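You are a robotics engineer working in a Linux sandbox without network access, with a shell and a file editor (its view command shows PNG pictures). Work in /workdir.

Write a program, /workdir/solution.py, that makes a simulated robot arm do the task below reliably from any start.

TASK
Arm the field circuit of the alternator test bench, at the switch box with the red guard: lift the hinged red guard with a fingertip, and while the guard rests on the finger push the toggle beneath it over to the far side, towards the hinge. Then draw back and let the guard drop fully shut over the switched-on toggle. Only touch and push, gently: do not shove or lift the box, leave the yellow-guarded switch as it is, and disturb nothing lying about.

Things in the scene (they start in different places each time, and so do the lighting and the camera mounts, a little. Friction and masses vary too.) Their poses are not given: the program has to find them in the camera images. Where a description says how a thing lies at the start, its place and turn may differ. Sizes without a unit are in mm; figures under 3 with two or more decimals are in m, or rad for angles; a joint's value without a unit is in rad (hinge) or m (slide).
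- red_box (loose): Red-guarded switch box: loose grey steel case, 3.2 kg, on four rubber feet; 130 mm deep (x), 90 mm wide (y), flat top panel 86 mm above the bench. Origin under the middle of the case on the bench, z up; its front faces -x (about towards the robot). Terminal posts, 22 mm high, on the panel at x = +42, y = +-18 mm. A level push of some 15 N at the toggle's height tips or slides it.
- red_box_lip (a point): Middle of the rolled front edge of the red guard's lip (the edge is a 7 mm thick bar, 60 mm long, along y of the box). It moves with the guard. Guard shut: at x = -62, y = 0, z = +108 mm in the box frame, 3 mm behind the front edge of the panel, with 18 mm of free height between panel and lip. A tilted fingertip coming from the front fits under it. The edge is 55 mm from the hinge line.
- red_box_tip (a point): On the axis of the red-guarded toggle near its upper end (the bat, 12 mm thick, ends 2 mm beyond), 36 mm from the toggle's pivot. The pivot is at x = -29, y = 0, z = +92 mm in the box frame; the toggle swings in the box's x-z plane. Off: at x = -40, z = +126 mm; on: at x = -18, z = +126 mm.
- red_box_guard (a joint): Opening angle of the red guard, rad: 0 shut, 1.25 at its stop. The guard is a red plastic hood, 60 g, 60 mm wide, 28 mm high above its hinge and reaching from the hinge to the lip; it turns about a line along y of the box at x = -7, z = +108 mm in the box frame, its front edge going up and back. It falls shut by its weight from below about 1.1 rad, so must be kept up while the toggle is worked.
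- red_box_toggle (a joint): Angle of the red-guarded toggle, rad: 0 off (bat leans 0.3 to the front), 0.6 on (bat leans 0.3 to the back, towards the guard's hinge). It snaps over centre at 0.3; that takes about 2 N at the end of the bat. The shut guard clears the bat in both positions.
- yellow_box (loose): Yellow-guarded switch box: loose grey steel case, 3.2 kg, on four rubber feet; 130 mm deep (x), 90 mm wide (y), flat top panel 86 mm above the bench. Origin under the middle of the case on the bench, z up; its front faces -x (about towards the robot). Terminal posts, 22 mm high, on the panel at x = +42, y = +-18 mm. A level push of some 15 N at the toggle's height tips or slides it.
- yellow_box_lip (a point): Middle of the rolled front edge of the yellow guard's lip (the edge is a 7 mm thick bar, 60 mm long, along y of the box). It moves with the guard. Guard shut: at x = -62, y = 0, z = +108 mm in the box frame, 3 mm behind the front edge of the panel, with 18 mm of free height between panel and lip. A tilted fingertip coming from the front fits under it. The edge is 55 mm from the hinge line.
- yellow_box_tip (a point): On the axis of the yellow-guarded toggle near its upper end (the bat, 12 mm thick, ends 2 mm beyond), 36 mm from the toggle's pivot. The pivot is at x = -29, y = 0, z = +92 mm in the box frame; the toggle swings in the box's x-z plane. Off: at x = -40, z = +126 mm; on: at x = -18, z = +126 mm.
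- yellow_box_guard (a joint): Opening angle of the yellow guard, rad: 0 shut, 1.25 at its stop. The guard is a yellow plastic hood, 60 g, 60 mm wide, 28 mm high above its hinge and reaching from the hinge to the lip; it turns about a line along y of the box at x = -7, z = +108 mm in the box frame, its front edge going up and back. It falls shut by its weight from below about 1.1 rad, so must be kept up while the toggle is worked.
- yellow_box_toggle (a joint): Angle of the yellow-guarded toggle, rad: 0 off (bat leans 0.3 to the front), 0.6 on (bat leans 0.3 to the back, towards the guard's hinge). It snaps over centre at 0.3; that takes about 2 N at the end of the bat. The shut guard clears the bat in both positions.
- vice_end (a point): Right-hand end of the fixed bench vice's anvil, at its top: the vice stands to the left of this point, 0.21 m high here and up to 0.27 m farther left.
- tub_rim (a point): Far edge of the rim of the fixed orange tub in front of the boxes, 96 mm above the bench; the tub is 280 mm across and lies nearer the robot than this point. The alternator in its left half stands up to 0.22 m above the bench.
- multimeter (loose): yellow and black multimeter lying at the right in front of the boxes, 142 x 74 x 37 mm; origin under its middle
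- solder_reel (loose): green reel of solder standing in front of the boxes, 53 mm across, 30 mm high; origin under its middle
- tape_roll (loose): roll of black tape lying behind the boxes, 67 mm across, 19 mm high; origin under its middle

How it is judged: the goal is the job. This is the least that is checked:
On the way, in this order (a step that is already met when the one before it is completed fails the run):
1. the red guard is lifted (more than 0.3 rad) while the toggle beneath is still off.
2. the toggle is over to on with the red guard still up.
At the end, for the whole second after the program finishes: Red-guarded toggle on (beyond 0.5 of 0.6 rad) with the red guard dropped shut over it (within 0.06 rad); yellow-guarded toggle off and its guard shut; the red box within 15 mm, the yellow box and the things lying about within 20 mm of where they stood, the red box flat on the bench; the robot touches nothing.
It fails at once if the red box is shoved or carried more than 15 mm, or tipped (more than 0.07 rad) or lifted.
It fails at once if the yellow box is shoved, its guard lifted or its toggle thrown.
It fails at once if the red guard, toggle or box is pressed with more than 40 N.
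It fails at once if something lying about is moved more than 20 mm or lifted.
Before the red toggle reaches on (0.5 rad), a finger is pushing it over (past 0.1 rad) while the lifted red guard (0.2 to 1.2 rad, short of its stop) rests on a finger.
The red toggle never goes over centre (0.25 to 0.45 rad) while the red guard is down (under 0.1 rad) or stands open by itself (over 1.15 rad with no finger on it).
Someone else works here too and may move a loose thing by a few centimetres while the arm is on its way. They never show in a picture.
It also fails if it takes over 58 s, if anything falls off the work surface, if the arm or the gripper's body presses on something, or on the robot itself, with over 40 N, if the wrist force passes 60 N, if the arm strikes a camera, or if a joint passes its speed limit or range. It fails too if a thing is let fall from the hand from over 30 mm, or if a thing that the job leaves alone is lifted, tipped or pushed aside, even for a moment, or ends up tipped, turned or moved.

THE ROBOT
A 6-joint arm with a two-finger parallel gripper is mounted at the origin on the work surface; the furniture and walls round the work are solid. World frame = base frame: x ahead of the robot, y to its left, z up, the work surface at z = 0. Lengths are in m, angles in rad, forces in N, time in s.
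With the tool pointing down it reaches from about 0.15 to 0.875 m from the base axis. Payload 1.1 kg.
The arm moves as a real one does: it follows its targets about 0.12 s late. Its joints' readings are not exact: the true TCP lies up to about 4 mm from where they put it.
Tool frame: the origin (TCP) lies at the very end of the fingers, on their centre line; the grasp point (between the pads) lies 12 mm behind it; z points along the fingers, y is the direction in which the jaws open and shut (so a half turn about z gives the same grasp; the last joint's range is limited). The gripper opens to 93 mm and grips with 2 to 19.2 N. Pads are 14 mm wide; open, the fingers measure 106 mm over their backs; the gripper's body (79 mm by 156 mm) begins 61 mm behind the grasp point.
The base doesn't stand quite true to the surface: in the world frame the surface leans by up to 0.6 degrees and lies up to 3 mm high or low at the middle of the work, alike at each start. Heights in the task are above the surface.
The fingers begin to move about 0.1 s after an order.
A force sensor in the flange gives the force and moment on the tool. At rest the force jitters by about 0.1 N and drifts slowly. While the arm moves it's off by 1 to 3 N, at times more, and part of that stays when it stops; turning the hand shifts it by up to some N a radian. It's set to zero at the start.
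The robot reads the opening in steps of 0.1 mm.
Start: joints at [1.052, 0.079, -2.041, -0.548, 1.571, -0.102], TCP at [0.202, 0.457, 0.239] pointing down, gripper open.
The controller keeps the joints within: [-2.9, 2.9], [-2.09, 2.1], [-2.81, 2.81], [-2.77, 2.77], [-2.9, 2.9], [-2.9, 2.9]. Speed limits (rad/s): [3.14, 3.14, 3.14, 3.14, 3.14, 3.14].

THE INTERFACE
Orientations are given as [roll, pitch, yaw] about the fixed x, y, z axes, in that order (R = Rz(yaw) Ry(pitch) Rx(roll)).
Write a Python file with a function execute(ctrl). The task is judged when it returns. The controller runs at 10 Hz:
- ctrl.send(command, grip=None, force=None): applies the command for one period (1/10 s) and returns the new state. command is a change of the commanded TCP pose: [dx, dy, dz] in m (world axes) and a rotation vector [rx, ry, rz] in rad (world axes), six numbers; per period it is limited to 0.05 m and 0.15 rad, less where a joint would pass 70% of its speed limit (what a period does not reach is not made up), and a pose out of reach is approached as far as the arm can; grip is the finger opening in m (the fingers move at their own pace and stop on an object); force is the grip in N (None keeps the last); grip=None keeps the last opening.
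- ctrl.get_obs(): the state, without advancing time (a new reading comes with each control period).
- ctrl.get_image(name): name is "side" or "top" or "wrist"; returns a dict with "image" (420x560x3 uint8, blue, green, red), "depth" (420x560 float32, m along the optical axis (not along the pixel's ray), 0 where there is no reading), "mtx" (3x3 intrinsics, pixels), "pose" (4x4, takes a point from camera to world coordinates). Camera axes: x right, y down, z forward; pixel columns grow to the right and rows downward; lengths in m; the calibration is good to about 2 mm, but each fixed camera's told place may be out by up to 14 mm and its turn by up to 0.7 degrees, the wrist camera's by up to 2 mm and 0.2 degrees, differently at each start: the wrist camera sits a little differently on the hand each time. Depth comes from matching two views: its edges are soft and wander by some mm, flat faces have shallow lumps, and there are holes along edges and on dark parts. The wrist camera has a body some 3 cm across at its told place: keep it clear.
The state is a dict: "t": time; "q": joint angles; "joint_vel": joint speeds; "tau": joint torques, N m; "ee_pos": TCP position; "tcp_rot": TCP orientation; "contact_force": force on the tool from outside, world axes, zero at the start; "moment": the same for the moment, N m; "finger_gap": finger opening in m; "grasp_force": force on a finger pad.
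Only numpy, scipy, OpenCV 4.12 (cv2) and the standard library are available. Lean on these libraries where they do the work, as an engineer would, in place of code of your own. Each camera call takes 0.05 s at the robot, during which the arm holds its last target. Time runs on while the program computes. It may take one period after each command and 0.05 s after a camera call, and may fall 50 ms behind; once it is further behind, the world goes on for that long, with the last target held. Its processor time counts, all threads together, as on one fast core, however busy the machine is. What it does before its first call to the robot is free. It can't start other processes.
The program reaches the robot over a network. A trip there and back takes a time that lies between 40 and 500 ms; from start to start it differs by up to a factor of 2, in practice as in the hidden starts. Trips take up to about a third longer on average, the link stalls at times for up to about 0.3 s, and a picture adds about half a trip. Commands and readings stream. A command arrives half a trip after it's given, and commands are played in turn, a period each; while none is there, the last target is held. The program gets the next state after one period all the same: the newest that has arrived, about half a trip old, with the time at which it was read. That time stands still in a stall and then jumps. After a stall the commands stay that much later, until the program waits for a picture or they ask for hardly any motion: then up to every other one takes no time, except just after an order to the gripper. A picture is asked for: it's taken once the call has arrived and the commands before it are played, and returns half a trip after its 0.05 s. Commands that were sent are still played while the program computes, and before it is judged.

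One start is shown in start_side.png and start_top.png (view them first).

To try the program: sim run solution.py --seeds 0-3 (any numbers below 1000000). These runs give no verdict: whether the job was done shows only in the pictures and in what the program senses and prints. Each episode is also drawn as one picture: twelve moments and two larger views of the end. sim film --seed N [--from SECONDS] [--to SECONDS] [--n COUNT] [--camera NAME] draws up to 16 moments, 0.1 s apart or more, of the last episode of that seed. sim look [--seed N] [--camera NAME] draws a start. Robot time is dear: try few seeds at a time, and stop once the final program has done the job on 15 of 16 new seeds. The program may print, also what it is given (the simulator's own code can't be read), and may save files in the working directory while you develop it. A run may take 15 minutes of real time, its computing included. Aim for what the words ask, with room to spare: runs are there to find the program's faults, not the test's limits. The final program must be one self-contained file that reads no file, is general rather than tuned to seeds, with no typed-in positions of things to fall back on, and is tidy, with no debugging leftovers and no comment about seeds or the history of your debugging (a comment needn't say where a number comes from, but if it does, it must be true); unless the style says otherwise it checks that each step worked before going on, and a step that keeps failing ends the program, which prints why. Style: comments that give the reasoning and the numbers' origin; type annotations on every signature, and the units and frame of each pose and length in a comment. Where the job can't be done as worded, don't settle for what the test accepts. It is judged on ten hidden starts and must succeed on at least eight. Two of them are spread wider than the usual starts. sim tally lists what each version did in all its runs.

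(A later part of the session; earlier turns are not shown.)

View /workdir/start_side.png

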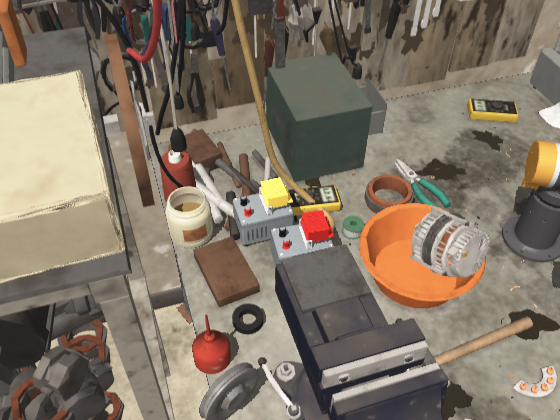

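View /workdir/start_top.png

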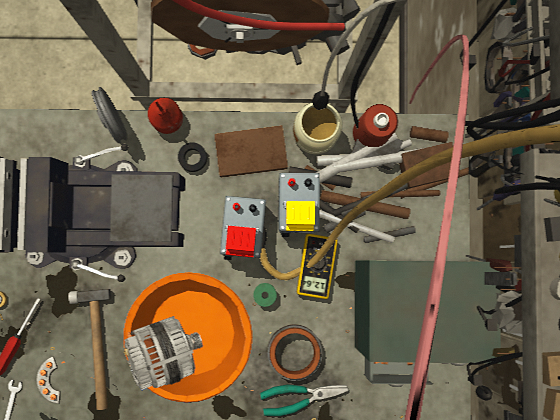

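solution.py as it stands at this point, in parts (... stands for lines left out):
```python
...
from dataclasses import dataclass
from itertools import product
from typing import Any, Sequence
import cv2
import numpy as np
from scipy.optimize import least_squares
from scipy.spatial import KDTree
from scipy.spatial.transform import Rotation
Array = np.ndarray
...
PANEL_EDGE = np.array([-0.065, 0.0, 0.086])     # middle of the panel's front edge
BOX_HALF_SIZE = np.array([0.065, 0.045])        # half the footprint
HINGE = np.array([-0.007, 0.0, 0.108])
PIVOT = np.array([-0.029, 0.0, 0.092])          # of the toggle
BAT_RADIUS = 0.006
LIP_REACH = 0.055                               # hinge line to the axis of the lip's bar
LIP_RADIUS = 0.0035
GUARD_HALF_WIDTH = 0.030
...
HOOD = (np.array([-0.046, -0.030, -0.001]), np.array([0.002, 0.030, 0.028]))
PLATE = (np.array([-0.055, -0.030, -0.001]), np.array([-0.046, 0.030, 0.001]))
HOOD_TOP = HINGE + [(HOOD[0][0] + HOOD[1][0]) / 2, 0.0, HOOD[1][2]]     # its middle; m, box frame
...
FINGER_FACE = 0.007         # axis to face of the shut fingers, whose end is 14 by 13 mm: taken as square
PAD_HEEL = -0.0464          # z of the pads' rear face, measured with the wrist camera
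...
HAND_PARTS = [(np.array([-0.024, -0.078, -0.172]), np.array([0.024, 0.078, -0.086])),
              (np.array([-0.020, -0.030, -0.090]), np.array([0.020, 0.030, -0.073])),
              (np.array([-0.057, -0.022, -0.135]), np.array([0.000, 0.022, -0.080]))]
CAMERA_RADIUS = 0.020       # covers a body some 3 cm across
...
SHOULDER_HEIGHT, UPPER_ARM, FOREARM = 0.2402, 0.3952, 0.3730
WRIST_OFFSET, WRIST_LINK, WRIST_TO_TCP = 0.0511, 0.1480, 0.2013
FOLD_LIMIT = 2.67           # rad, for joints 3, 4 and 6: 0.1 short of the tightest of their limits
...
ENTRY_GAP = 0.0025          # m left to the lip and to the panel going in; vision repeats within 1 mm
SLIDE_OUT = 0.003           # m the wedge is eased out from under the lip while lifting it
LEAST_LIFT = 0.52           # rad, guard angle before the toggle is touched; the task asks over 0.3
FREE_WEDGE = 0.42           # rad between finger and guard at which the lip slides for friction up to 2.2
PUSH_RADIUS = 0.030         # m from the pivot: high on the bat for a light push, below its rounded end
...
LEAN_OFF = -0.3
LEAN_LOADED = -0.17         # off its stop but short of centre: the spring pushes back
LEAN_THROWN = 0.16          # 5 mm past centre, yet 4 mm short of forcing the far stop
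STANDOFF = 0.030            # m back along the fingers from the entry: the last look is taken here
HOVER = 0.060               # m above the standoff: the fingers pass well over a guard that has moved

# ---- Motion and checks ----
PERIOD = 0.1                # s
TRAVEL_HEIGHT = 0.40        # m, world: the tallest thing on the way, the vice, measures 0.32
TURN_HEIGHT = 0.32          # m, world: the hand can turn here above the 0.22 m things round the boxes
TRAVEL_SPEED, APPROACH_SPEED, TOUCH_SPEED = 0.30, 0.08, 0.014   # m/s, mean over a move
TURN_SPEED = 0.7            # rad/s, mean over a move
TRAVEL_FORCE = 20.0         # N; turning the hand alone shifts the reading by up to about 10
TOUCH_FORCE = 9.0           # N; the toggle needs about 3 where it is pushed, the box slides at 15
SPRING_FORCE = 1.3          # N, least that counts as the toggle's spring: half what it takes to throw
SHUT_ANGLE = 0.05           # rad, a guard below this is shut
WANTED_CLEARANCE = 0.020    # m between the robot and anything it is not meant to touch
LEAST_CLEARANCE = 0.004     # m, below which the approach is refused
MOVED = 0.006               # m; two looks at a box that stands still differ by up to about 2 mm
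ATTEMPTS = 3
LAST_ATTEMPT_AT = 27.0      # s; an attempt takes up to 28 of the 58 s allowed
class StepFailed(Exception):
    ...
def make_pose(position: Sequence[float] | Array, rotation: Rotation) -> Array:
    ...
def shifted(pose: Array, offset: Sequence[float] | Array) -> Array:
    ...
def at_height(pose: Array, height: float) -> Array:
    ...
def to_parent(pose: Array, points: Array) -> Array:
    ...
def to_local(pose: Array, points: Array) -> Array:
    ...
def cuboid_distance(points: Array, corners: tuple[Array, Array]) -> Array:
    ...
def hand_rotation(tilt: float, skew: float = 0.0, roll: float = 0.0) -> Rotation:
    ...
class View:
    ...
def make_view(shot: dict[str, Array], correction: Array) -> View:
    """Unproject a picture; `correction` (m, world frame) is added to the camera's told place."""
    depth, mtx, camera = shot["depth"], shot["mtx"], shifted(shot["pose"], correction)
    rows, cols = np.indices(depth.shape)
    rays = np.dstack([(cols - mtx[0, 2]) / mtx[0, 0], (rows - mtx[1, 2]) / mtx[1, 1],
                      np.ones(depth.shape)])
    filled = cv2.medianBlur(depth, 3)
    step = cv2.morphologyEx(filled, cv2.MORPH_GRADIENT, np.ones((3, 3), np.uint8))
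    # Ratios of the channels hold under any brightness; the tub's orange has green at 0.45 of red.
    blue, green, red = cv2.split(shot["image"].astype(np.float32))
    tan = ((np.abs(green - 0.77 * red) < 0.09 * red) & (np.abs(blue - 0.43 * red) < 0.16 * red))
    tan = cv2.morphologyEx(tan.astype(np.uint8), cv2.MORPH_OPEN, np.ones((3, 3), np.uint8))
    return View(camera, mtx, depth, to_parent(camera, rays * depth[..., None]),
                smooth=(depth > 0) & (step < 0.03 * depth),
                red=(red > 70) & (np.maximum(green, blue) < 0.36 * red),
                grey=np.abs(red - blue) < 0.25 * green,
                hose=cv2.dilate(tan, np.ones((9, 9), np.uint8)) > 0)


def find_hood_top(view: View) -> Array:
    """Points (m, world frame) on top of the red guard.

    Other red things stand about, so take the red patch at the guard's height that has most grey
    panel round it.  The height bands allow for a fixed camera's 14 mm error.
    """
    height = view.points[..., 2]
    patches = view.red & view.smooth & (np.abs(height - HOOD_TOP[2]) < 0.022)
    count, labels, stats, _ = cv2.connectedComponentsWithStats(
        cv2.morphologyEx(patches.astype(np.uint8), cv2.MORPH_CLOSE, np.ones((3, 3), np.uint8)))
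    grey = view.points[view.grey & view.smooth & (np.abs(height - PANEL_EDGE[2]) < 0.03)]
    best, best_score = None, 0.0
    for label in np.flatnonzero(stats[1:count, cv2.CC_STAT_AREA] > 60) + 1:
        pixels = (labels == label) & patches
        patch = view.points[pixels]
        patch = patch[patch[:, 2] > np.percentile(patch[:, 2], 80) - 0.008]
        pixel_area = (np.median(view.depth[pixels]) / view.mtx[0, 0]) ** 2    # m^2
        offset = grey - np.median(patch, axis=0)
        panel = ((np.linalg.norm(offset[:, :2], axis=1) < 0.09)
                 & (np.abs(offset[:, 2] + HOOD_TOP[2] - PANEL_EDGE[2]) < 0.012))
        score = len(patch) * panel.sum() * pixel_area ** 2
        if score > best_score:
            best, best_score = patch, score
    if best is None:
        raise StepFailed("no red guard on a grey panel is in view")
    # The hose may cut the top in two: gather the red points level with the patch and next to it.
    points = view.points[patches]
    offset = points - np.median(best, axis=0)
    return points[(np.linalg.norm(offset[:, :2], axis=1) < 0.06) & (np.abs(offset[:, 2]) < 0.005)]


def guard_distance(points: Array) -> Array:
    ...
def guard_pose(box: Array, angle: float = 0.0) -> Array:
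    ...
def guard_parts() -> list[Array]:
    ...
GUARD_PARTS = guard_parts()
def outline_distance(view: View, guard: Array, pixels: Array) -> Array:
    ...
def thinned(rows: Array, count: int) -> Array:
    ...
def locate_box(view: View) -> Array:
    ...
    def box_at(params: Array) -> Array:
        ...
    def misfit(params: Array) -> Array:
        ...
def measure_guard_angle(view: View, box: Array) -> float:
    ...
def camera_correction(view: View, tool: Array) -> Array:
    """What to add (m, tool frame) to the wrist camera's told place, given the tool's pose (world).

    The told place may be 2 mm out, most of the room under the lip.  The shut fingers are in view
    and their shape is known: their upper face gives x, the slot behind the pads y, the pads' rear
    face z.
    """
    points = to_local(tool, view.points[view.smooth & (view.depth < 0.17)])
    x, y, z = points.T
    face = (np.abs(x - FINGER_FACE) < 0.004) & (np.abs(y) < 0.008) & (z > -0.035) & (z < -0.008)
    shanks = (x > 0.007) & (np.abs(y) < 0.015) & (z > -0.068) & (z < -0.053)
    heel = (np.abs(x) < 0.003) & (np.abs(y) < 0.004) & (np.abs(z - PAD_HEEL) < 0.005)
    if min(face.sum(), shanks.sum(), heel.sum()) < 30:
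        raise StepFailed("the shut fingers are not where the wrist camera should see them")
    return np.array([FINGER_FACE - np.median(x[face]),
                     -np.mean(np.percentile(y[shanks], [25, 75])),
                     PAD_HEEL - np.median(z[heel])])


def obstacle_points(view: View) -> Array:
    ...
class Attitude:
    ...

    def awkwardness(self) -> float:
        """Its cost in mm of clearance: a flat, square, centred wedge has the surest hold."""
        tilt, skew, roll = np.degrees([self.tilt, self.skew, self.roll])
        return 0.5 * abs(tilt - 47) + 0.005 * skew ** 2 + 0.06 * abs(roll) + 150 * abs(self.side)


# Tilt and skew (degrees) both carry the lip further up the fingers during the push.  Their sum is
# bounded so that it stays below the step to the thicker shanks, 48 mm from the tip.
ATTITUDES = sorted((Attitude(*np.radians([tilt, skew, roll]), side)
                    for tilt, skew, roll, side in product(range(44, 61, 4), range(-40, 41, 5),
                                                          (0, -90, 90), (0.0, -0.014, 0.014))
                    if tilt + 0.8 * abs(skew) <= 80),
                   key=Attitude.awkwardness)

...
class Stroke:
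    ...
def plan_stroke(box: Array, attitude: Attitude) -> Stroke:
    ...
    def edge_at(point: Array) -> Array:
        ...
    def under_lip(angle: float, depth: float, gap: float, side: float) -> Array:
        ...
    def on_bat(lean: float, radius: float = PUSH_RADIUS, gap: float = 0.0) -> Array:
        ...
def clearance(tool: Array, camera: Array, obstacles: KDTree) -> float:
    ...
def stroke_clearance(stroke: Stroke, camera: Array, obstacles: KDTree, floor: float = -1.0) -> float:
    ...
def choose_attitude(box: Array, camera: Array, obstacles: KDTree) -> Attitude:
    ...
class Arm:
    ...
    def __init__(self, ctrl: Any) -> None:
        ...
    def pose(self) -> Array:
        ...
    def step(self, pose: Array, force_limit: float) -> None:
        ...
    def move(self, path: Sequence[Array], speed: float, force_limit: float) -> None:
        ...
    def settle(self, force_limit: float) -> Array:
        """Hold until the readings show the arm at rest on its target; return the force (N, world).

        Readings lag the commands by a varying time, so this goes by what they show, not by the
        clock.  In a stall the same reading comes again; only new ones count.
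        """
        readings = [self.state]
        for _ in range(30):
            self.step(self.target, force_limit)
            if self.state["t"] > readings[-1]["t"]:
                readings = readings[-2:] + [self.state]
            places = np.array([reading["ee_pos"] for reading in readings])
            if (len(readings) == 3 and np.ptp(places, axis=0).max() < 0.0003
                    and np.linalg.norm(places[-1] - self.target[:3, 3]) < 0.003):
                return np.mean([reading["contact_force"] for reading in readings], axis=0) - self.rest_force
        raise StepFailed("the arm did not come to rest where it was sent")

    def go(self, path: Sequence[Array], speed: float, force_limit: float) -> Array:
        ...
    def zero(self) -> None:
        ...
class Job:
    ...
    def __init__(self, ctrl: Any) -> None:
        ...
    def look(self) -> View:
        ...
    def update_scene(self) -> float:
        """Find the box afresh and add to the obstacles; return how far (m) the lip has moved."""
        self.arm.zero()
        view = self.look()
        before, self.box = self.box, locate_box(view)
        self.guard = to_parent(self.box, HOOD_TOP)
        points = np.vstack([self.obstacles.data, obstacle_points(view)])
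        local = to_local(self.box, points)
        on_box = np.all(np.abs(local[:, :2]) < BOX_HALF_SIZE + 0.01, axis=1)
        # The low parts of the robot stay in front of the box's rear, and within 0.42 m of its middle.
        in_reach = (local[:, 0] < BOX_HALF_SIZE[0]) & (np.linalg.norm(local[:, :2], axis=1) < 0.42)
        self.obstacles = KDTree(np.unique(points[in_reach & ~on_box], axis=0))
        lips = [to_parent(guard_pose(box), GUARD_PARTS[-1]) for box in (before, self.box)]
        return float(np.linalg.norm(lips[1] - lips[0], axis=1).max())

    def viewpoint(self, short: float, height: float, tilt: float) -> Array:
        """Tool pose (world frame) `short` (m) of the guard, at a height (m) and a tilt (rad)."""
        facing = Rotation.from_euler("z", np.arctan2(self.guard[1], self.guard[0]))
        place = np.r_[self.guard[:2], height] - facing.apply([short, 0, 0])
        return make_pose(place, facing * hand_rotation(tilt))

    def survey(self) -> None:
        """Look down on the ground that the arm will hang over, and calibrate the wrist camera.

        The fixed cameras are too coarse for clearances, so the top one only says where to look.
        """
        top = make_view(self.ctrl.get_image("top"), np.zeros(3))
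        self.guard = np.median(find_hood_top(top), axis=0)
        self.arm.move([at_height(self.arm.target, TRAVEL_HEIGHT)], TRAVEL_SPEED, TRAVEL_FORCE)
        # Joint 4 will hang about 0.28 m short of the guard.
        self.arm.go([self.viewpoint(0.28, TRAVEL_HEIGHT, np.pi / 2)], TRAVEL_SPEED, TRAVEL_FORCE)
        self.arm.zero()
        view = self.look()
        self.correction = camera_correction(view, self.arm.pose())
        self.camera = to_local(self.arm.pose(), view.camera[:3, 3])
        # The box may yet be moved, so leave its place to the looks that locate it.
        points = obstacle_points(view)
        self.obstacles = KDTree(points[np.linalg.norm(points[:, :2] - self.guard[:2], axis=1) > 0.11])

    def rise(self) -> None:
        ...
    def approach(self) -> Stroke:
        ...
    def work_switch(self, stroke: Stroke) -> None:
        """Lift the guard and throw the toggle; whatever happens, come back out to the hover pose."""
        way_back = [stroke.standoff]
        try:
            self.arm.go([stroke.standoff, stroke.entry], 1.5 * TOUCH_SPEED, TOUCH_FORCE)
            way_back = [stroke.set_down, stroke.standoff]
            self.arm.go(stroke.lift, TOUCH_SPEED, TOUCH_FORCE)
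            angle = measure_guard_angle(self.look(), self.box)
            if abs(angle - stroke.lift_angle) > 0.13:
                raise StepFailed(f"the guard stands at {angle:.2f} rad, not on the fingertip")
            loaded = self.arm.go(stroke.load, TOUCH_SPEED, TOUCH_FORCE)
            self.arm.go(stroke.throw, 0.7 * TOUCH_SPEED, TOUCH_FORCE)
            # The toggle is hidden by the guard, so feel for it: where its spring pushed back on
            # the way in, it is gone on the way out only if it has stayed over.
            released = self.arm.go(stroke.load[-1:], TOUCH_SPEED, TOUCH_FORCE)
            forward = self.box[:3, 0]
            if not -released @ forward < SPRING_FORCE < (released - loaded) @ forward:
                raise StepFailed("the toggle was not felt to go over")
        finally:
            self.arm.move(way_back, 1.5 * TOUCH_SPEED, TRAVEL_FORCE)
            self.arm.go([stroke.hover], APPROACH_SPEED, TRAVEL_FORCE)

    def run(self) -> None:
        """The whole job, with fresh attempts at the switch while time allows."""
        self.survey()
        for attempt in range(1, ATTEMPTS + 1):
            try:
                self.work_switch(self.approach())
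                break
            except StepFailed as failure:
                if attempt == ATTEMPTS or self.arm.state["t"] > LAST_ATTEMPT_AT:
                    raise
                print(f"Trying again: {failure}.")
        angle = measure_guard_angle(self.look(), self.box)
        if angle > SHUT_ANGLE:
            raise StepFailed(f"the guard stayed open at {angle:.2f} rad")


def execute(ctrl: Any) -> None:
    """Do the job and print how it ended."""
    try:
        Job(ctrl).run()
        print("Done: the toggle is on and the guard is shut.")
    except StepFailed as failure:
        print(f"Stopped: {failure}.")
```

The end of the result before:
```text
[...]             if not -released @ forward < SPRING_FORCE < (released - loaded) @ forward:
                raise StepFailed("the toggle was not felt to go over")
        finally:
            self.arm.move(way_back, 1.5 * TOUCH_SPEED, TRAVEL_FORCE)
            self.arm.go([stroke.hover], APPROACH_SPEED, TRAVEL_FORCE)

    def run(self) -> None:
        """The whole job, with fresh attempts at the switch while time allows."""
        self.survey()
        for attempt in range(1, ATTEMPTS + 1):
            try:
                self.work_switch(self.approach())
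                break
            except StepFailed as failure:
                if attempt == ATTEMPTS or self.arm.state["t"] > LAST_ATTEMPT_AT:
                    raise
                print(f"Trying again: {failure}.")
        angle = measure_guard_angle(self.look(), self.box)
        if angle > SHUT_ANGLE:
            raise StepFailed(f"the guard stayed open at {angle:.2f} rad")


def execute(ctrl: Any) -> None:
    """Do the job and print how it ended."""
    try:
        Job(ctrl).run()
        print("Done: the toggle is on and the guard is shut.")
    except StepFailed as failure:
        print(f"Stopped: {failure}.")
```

```bash
cd /workdir; python - <<'E'
s=open('solution.py').read()
def rep(a,b,n=1):
    global s
    assert s.count(a)==n,(a,s.count(a))
    s=s.replace(a,b)
rep("HOOD_TOP[2]) < 0.022)","HOOD_TOP[2]) < 0.028)")
rep("PANEL_EDGE[2]) < 0.03)]","PANEL_EDGE[2]) < 0.035)]")
rep("np.percentile(patch[:, 2], 80)","np.percentile(patch[:, 2], 90)")
rep("grey=np.abs(red - blue) < 0.25 * green","grey=np.abs(red - blue) < 0.3 * green")
rep("allow for a fixed camera's 14 mm error.","allow for a fixed camera's 14 mm error and the bench's lean.")
rep("tan = ((np.abs(green - 0.77 * red) < 0.09 * red) & (np.abs(blue - 0.43 * red) < 0.16 * red))","tan = (np.abs(green - 0.77 * red) < 0.09 * red) & (np.abs(blue - 0.43 * red) < 0.16 * red)")
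rep("""their upper face gives x, the slot behind the pads y, the pads' rear
    face z.""","""their upper face gives x, the middle between their shanks y, and
    the pads' rear face z.""")
rep("""Their sum is
# bounded so that it stays below""","""Together they are
# bounded so that it gets no further than""")
rep("""                return np.mean([reading["contact_force"] for reading in readings], axis=0) - self.rest_force
""","""                forces = [reading["contact_force"] for reading in readings]
                return np.mean(forces, axis=0) - self.rest_force
        self.target = self.pose()   # the next move starts from where the arm really is
""")
rep("""        facing = Rotation.from_euler("z", np.arctan2(self.guard[1], self.guard[0]))
        place = np.r_[self.guard[:2], height] - facing.apply([short, 0, 0])
        return make_pose(place, facing * hand_rotation(tilt))
""","""        facing = Rotation.from_euler("z", np.arctan2(self.guard[1], self.guard[0]))
        radius = max(np.linalg.norm(self.guard[:2]) - short, LEAST_RADIUS)
        return make_pose(facing.apply([radius, 0, height]), facing * hand_rotation(tilt))
""")
rep("TRAVEL_SPEED, APPROACH_SPEED, TOUCH_SPEED =","LEAST_RADIUS = 0.28         # m from the base axis; nearer, travel would ask too much speed of joint 1\nTRAVEL_SPEED, APPROACH_SPEED, TOUCH_SPEED =")
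rep("""        angle = measure_guard_angle(self.look(), self.box)
        if angle > SHUT_ANGLE:
            raise StepFailed(f"the guard stayed open at {angle:.2f} rad")
""","""        view = self.look()
        angle = measure_guard_angle(view, self.box)
        if angle > SHUT_ANGLE:
            raise StepFailed(f"the guard stayed open at {angle:.2f} rad")
        shift = np.linalg.norm(locate_box(view)[:2, 3] - self.box[:2, 3])      # m
        if shift > MOVED:
            raise StepFailed(f"the toggle is on, but the box has shifted by {1000 * shift:.0f} mm")
        print(f"Done: toggle on, guard shut, box within {1000 * shift:.1f} mm of where it stood.")
""")
rep("""        print("Done: the toggle is on and the guard is shut.")
""","")
rep('"""Do the job and print how it ended."""','"""Do the job, or print why it had to stop."""')
open('solution.py','w').write(s)
E
cat > t5.py <<'E'
import glob,ld,numpy as np,solution as S
np.set_printoptions(precision=1,suppress=True,linewidth=200)
for f in sorted(glob.glob('rec/*.pkl')):
    R=ld.load(f); row=[np.median(S.find_hood_top(S.make_view(R['shots'][0][1],np.zeros(3))),0)*1000]
    for n,d,o in R['shots'][2:5]+R['shots'][-1:]:
        try: row.append(S.to_parent(S.locate_box(S.make_view(d,np.zeros(3))),S.HOOD_TOP)*1000)
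        except S.StepFailed as e: row.append(str(e))
    print(*row)
E
python t5.py; sim run solution.py --seeds 1000-1007
```

```text
[ 598.2 -104.3  144.5] [ 586.3 -108.6  132. ] [ 587.  -108.5  132.7] [ 586.8 -108.6  132.9] [ 586.8 -108.6  132.9]
[ 595.5 -244.8  128.7] [ 602.5 -259.9  132.2] [ 602.  -260.8  132.3] [ 602.2 -260.6  132.4] [ 602.  -260.8  132.3]
[ 598.2 -104.3  144.5] [ 586.4 -108.5  132.1] [ 586.9 -108.4  132.5] [ 586.8 -108.7  132.8] [ 586.9 -108.5  132.6]
[ 574.9 -317.5  139.7] [ 579.5 -322.8  131.2] [ 579.5 -321.8  131.7] [ 580.  -322.4  131.8] the red patch in view does not have the shape of a shut guard
[520.7 -86.7 138.2] [526.2 -82.  133. ] [526.5 -82.8 133.5] [526.3 -83.2 133.8] [526.5 -82.8 133.5]
[ 572.4 -331.2  146. ] [ 575.1 -325.   132.4] [ 575.8 -324.3  133. ] [ 576.4 -324.5  133.1] [ 575.9 -324.2  132.9]
[ 581.  -347.9  136.7] [ 578.  -343.4  130.2] [ 578.8 -343.6  131.5] [ 579.1 -343.9  131.8] [ 578.8 -343.6  131.6]
[ 616.7 -307.2  138.6] [ 591.3 -316.2  132.3] [ 591.1 -314.3  131.6] [ 591.6 -315.3  131.4] [ 591.1 -314.4  131.5]
[652.  -91.4 138.6] [635.5 -81.  131.3] [636.  -81.2 132.3] [636.  -81.1 132.6] [636.  -81.2 132.3]
[ 635.4 -293.7  135.8] [ 619.4 -300.7  133.5] [ 619.9 -302.8  134.2] [ 619.9 -302.   134.2] [ 619.9 -302.9  134.2]
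[ 597.7 -333.6  139. ] [ 598.3 -334.6  132. ] [ 598.6 -336.6  132.3] [ 599.5 -334.2  132.8] [ 599.5 -334.3  132.8]
[631.7 -35.8 148.2] [619.  -46.5 133.9] [619.3 -47.1 134.8] [619.2 -47.1 135. ] [619.2 -47.1 134.8]
seed 1000: ran (27.01 s, 0.36 s of it while the program computed)
  peaks (forces smoothed over 0.04 s; joint_speed as a share of its limit): {'wrist_N': 4.19, 'joint_speed': 0.44}
  printed:
    Done: toggle on, guard shut, box within 0.6 mm of where it stood.
seed 1001: ran (24.91 s, 0.37 s of it while the program computed)
  peaks (forces smoothed over 0.04 s; joint_speed as a share of its limit): {'wrist_N': 3.83, 'joint_speed': 0.4}
  printed:
    Done: toggle on, guard shut, box within 1.0 mm of where it stood.
seed 1002: ran (26.54 s, 0.29 s of it while the program computed)
  peaks (forces smoothed over 0.04 s; joint_speed as a share of its limit): {'wrist_N': 4.57, 'joint_speed': 0.43}
  printed:
    Done: toggle on, guard shut, box within 0.3 mm of where it stood.
seed 1003: ran (25.59 s, 0.44 s of it while the program computed)
  peaks (forces smoothed over 0.04 s; joint_speed as a share of its limit): {'wrist_N': 4.48, 'joint_speed': 0.42}
  printed:
    Done: toggle on, guard shut, box within 0.9 mm of where it stood.
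seed 1004: ran (25.38 s, 0.7 s of it while the program computed)
  peaks (forces smoothed over 0.04 s; joint_speed as a share of its limit): {'wrist_N': 3.94, 'joint_speed': 0.39}
  printed:
    Done: toggle on, guard shut, box within 0.3 mm of where it stood.
seed 1005: ran (25.72 s, 0.78 s of it while the program computed)
  peaks (forces smoothed over 0.04 s; joint_speed as a share of its limit): {'wrist_N': 4.46, 'joint_speed': 0.42}
  printed:
    Done: toggle on, guard shut, box within 0.3 mm of where it stood.
seed 1006: ran (26.12 s, 0.1 s of it while the program computed)
  peaks (forces smoothed over 0.04 s; joint_speed as a share of its limit): {'wrist_N': 4.75, 'joint_speed': 0.45}
  printed:
    Done: toggle on, guard shut, box within 0.4 mm of where it stood.
seed 1007: ran (25.72 s, 0.46 s of it while the program computed)
  peaks (forces smoothed over 0.04 s; joint_speed as a share of its limit): {'wrist_N': 3.85, 'joint_speed': 0.43}
  printed:
    Done: toggle on, guard shut, box within 0.2 mm of where it stood.
seed 1000 drawn, picture: /workdir/pics/film_24_1000.png
seed 1001 drawn, picture: /workdir/pics/film_24_1001.png
seed 1002 drawn, picture: /workdir/pics/film_24_1002.png
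seed 1003 drawn, picture: /workdir/pics/film_24_1003.png
seed 1004 drawn, picture: /workdir/pics/film_24_1004.png
seed 1005 drawn, picture: /workdir/pics/film_24_1005.png
seed 1006 drawn, picture: /workdir/pics/film_24_1006.png
seed 1007 drawn, picture: /workdir/pics/film_24_1007.png
8 run
```

```bash
cd /workdir; cat > t6.py <<'E'
import glob,ld,cv2,numpy as np,solution as S
np.set_printoptions(precision=2,suppress=True,linewidth=200)
ls=S.least_squares
def w(*a,**k):
    r=ls(*a,**k); print('   ',a[1]*[1e3,1e3,1e3,57.3],r.x*[1e3,1e3,1e3,57.3],round(r.cost),r.nfev,np.mean(abs(r.fun)<2).round(2)); return r
S.least_squares=w
for f in ('rec/r_92211394.pkl','rec/r_92216495.pkl','rec/r_92217496.pkl'):
  R=ld.load(f)
  for n,d,o in R['shots'][2:5]+R['shots'][-1:]:
    v=S.make_view(d,np.zeros(3)); print(len(S.find_hood_top(v)))
    try: S.locate_box(v)
    except S.StepFailed as e: print(e)
E
python t6.py
```

View /workdir/pics/film_24_1002.png

```text
1405
    [ 605.49 -309.59   -4.91   24.63] [ 606.16 -311.31   -4.85   23.35] 202 5 0.96
    [ 591.21 -348.04   -4.91  -65.38] [ 584.75 -347.52   -4.66  -64.63] 474 16 0.74
2473
    [ 606.92 -312.47   -4.44   20.28] [ 606.13 -310.3    -4.25   23.45] 125 6 0.97
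    [ 589.77 -349.72   -4.44  -69.72] [ 587.45 -355.25   -4.09  -66.62] 650 11 0.64
3924
    [ 607.98 -311.47   -4.39   22.67] [ 606.65 -311.     -4.24   23.15] 152 7 0.96
    [ 592.4  -349.41   -4.39  -67.34] [ 586.42 -352.29   -3.99  -65.72] 914 7 0.46
2269
    [ 606.25 -310.71    8.11   25.64] [ 614.63 -307.61    9.76   25.07] 960 14 0.39
    [ 592.65 -349.4     8.11  -64.37] [ 592.19 -349.99    9.47  -69.01] 1173 9 0.31
the red patch in view does not have the shape of a shut guard
1660
    [ 605.   -335.29   -5.82   17.81] [ 605.48 -333.99   -5.82   18.95] 217 4 0.96
    [ 586.26 -371.77   -5.82  -72.2 ] [ 583.01 -377.53   -5.6   -72.63] 446 13 0.77
2793
    [ 607.32 -338.25   -4.63   19.2 ] [ 606.21 -334.14   -4.45   19.06] 126 8 0.98
    [ 589.47 -375.17   -4.63  -70.81] [ 584.56 -378.48   -4.48  -71.  ] 580 8 0.69
4241
    [ 605.9  -333.37   -4.35   21.95] [ 606.48 -334.48   -4.21   18.95] 164 5 0.96
    [ 589.84 -371.11   -4.35  -68.05] [ 583.9  -378.53   -4.16  -71.83] 783 20 0.61
2786
    [ 608.4  -340.43   -4.58   15.34] [ 606.26 -334.27   -4.42   18.82] 149 8 0.96
    [ 588.1  -376.07   -4.58  -74.67] [ 584.24 -378.36   -4.44  -71.39] 597 16 0.69
1489
    [ 615.42 -300.09   -3.7    31.32] [ 616.36 -301.56   -3.66   30.29] 370 5 0.91
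    [ 605.72 -339.94   -3.7   -58.69] [ 597.85 -339.85   -3.57  -59.9 ] 615 9 0.79
1987
    [ 615.98 -300.03   -4.65   31.2 ] [ 616.18 -299.81   -4.44   29.99] 257 5 0.9
    [ 606.2  -339.85   -4.65  -58.81] [ 600.89 -340.51   -4.31  -57.48] 834 11 0.57
3171
    [ 615.93 -300.62   -4.65   30.67] [ 616.56 -300.59   -4.6    30.52] 474 4 0.84
    [ 605.77 -340.35   -4.65  -59.34] [ 598.94 -338.74   -4.49  -58.28] 948 9 0.54
2036
    [ 617.12 -301.85   -4.66   27.44] [ 616.27 -299.96   -4.5    29.8 ] 252 5 0.9
    [ 604.75 -340.95   -4.66  -62.56] [ 601.32 -343.04   -4.36  -59.25] 828 6 0.56
```

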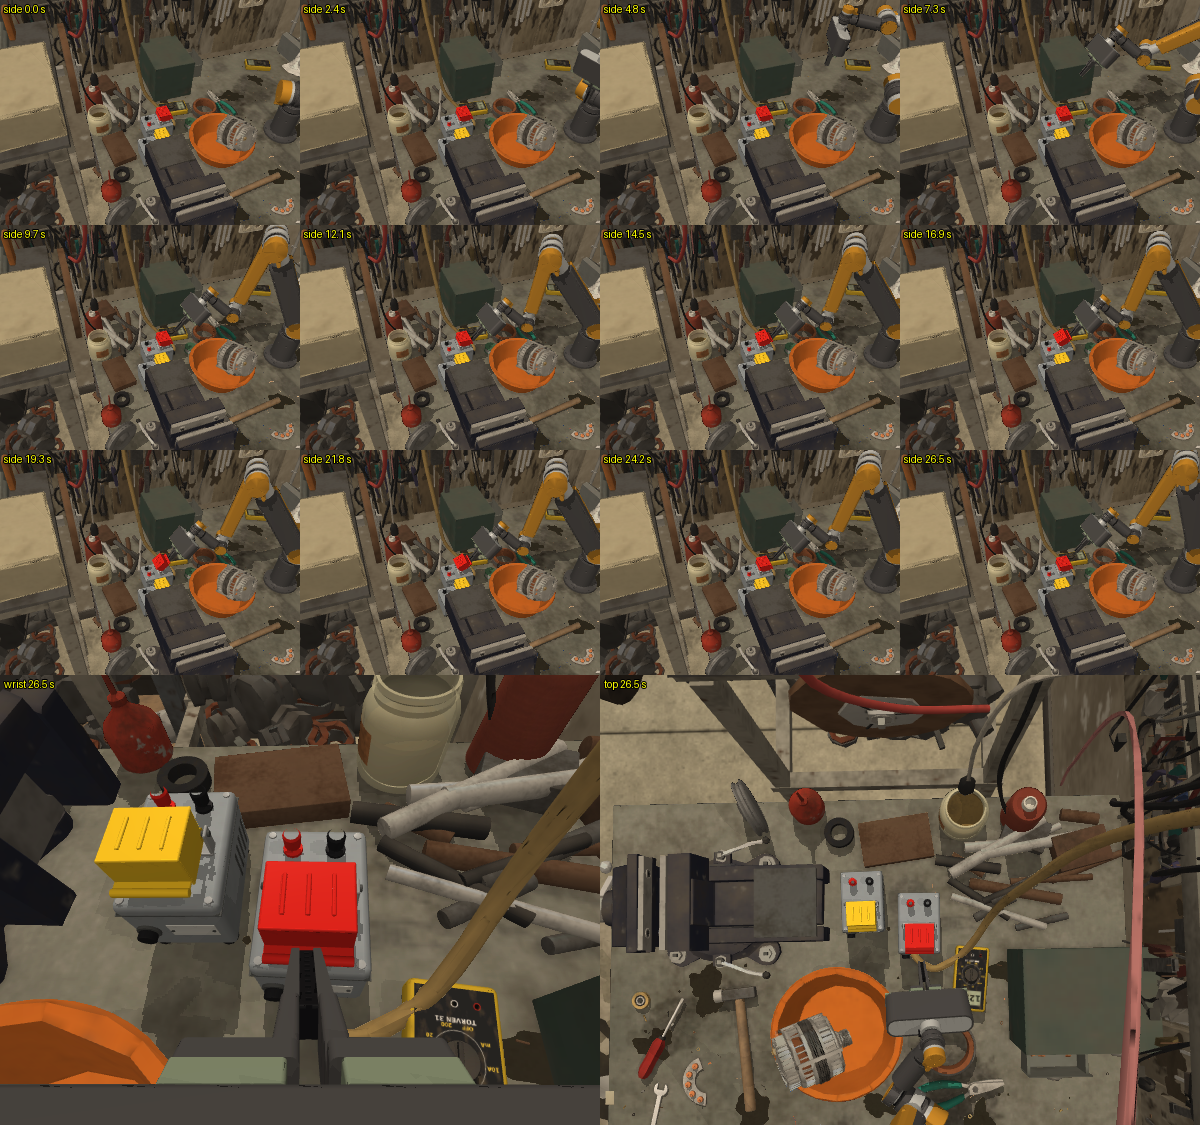

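```bash
cd /workdir; python - <<'E'
import glob,ld,cv2,numpy as np,solution as S
for f in sorted(glob.glob('rec/*.pkl')):
    R=ld.load(f); v=S.make_view(R['shots'][2][1],np.zeros(3)); b,g,r=cv2.split(R['shots'][2][1]['image'].astype(float))
    y=(g>.7*r)&(b<.45*r)&(r>170)&(abs(v.points[...,2]-.133)<.004)&v.smooth&(v.points[...,1]>-.29)
    print(y.sum(),(y&v.hose).sum(),end=' | ')
E
echo; sim run solution.py --seeds 1008-1015 | grep -v drawn; sim tally
```

```text
1309 0 | 2236 0 | 1392 0 | 2395 0 | 2000 2 | 2388 0 | 2397 0 | 2520 0 | 2485 27 | 2411 0 | 2587 0 | 2155 34 | 
seed 1008: ran (26.12 s, 0.6 s of it while the program computed)
  peaks (forces smoothed over 0.04 s; joint_speed as a share of its limit): {'wrist_N': 4.39, 'joint_speed': 0.43}
  printed:
    Done: toggle on, guard shut, box within 0.4 mm of where it stood.
seed 1009: ran (25.88 s, 0.72 s of it while the program computed)
  peaks (forces smoothed over 0.04 s; joint_speed as a share of its limit): {'wrist_N': 4.0, 'joint_speed': 0.38}
  printed:
    Done: toggle on, guard shut, box within 0.2 mm of where it stood.
seed 1010: ran (27.19 s, 0.42 s of it while the program computed)
  peaks (forces smoothed over 0.04 s; joint_speed as a share of its limit): {'wrist_N': 3.73, 'joint_speed': 0.42}
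  printed:
    Done: toggle on, guard shut, box within 0.3 mm of where it stood.
seed 1011: ran (27.37 s, 0.48 s of it while the program computed)
  peaks (forces smoothed over 0.04 s; joint_speed as a share of its limit): {'wrist_N': 4.1, 'joint_speed': 0.44}
  printed:
    Done: toggle on, guard shut, box within 0.4 mm of where it stood.
seed 1012: ran (25.53 s, 0.38 s of it while the program computed)
  peaks (forces smoothed over 0.04 s; joint_speed as a share of its limit): {'wrist_N': 4.4, 'joint_speed': 0.4}
  printed:
    Done: toggle on, guard shut, box within 0.2 mm of where it stood.
seed 1013: ran (24.84 s, 0.33 s of it while the program computed)
  peaks (forces smoothed over 0.04 s; joint_speed as a share of its limit): {'wrist_N': 3.85, 'joint_speed': 0.41}
  printed:
    Done: toggle on, guard shut, box within 0.2 mm of where it stood.
seed 1014: ran (29.91 s, 0.92 s of it while the program computed)
  peaks (forces smoothed over 0.04 s; joint_speed as a share of its limit): {'wrist_N': 3.21, 'joint_speed': 0.44}
  printed:
    Done: toggle on, guard shut, box within 0.3 mm of where it stood.
seed 1015: ran (26.83 s, 0.53 s of it while the program computed)
  peaks (forces smoothed over 0.04 s; joint_speed as a share of its limit): {'wrist_N': 4.17, 'joint_speed': 0.44}
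  printed:
    Done: toggle on, guard shut, box within 0.1 mm of where it stood.
8 run
version 1, probe.py: 2 runs, on seeds 0-1; peak wrist force 0 N, highest fall 0 mm, largest shift of a thing to be left alone 0 mm
version 2, probe.py: 1 runs, on seeds 1; peak wrist force 0 N, highest fall 0 mm, largest shift of a thing to be left alone 0 mm
version 3, dev.py: 2 runs, on seeds 1-2; peak wrist force 10 N, highest fall 0 mm, largest shift of a thing to be left alone 1 mm
version 4, probe2.py: 1 runs, on seeds 1; peak wrist force 0 N, highest fall 0 mm, largest shift of a thing to be left alone 0 mm
version 5, dev.py: 4 runs, on seeds 2,20,22,36; peak wrist force 6 N, highest fall 0 mm, largest shift of a thing to be left alone 0 mm
version 6, dev.py: 4 runs, on seeds 9,37,45,78; peak wrist force 5 N, highest fall 0 mm, largest shift of a thing to be left alone 0 mm
version 7, f1.py: 1 runs, on seeds 16; peak wrist force 4 N, highest fall 0 mm, largest shift of a thing to be left alone 0 mm
version 8, f2.py: 1 runs, on seeds 21; peak wrist force 4 N, highest fall 0 mm, largest shift of a thing to be left alone 0 mm
version 9, solution.py as it stands: 16 runs, on seeds 1000-1015; peak wrist force 5 N, highest fall 0 mm, largest shift of a thing to be left alone 0 mm
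```

```bash
cd /workdir; python - <<'E'
import cv2,glob,numpy as np
im=[cv2.putText(cv2.resize(cv2.imread(glob.glob(f'pics/film_*_{s}.png')[0])[675:,:600],(440,330)),str(s),(5,320),0,.7,(255,255,255),2) for s in range(1000,1016)]
cv2.imwrite('m.png',np.vstack([np.hstack(im[i:i+4]) for i in range(0,16,4)]))
E
grep -n -i "seed\|debug\|pickle\|open(" solution.py
```

View /workdir/m.png

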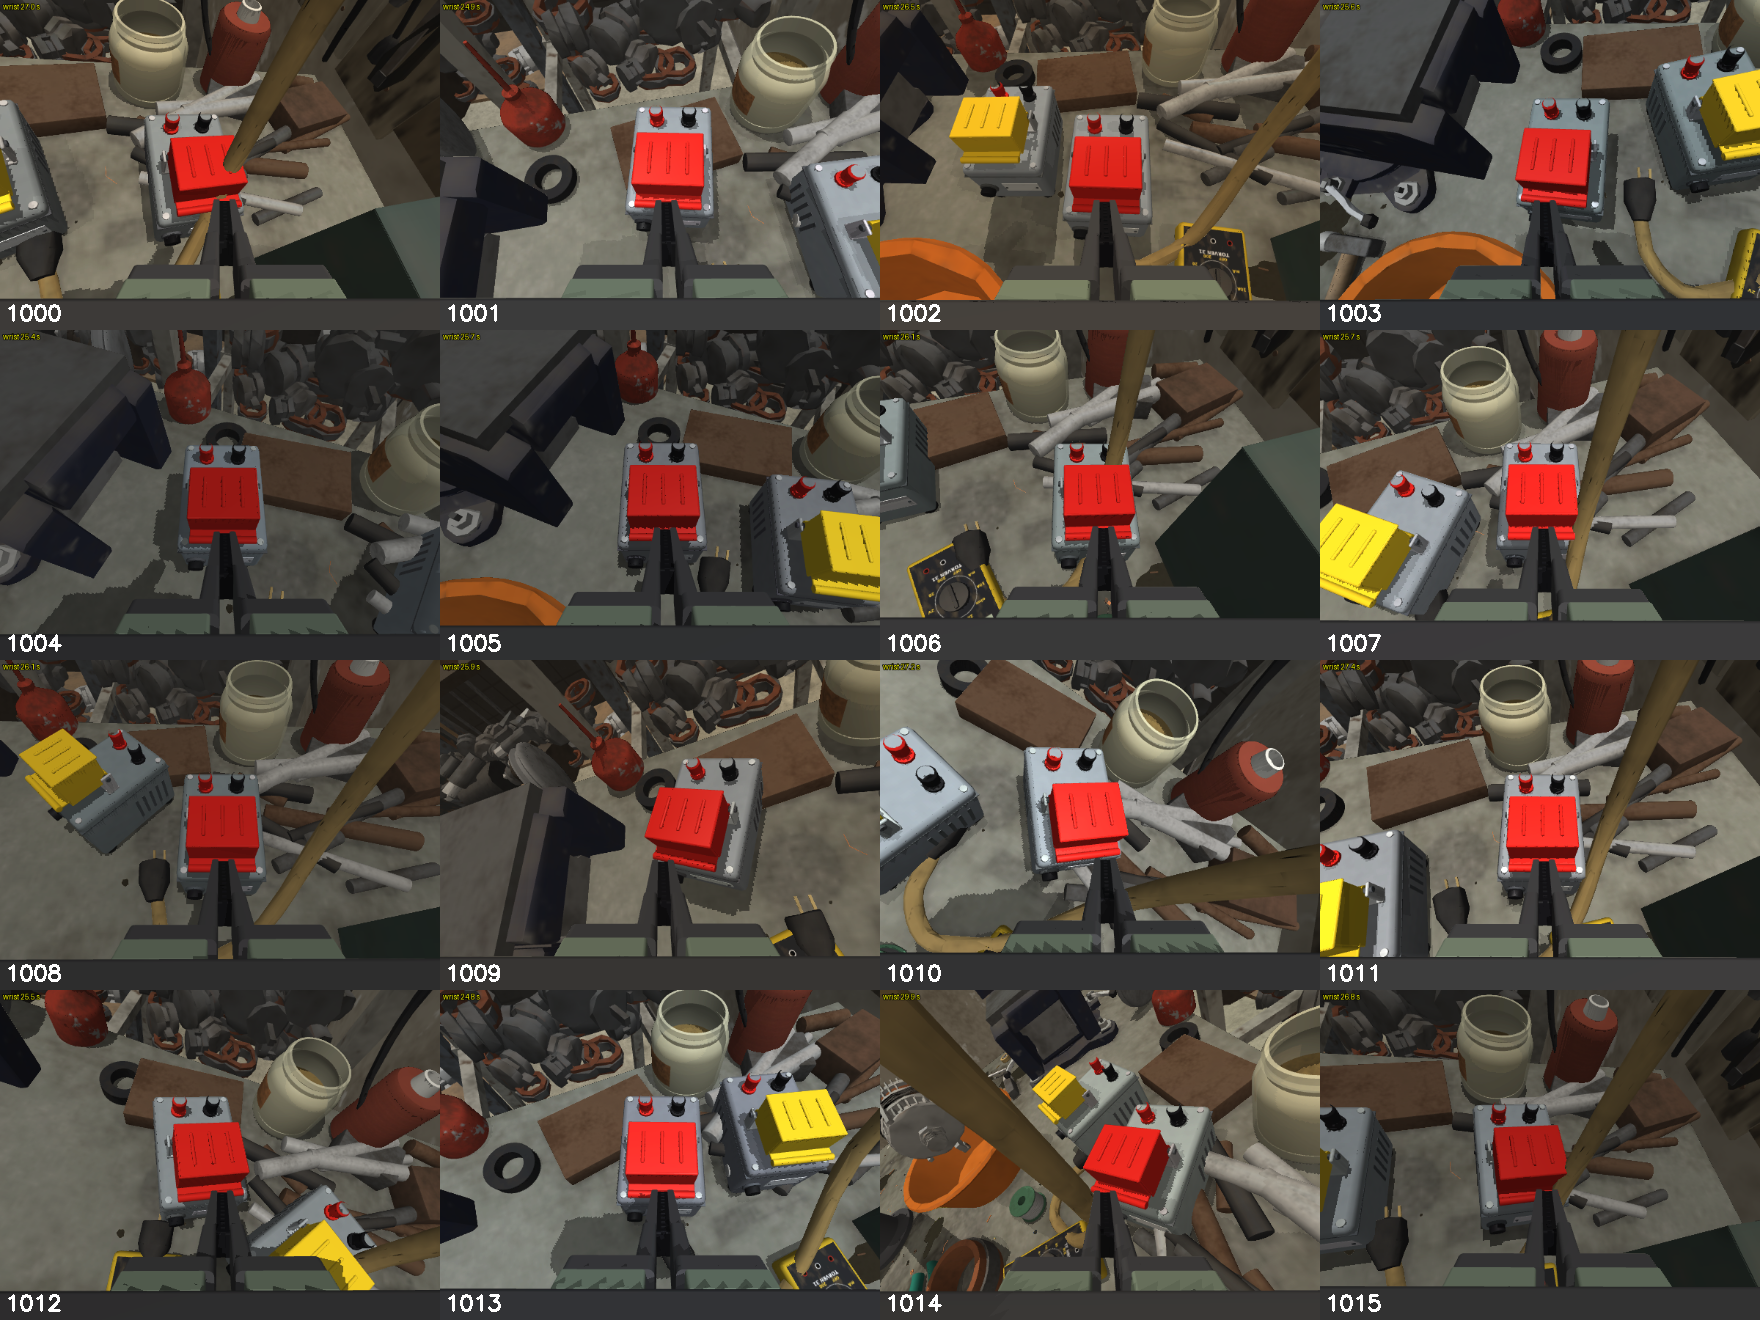

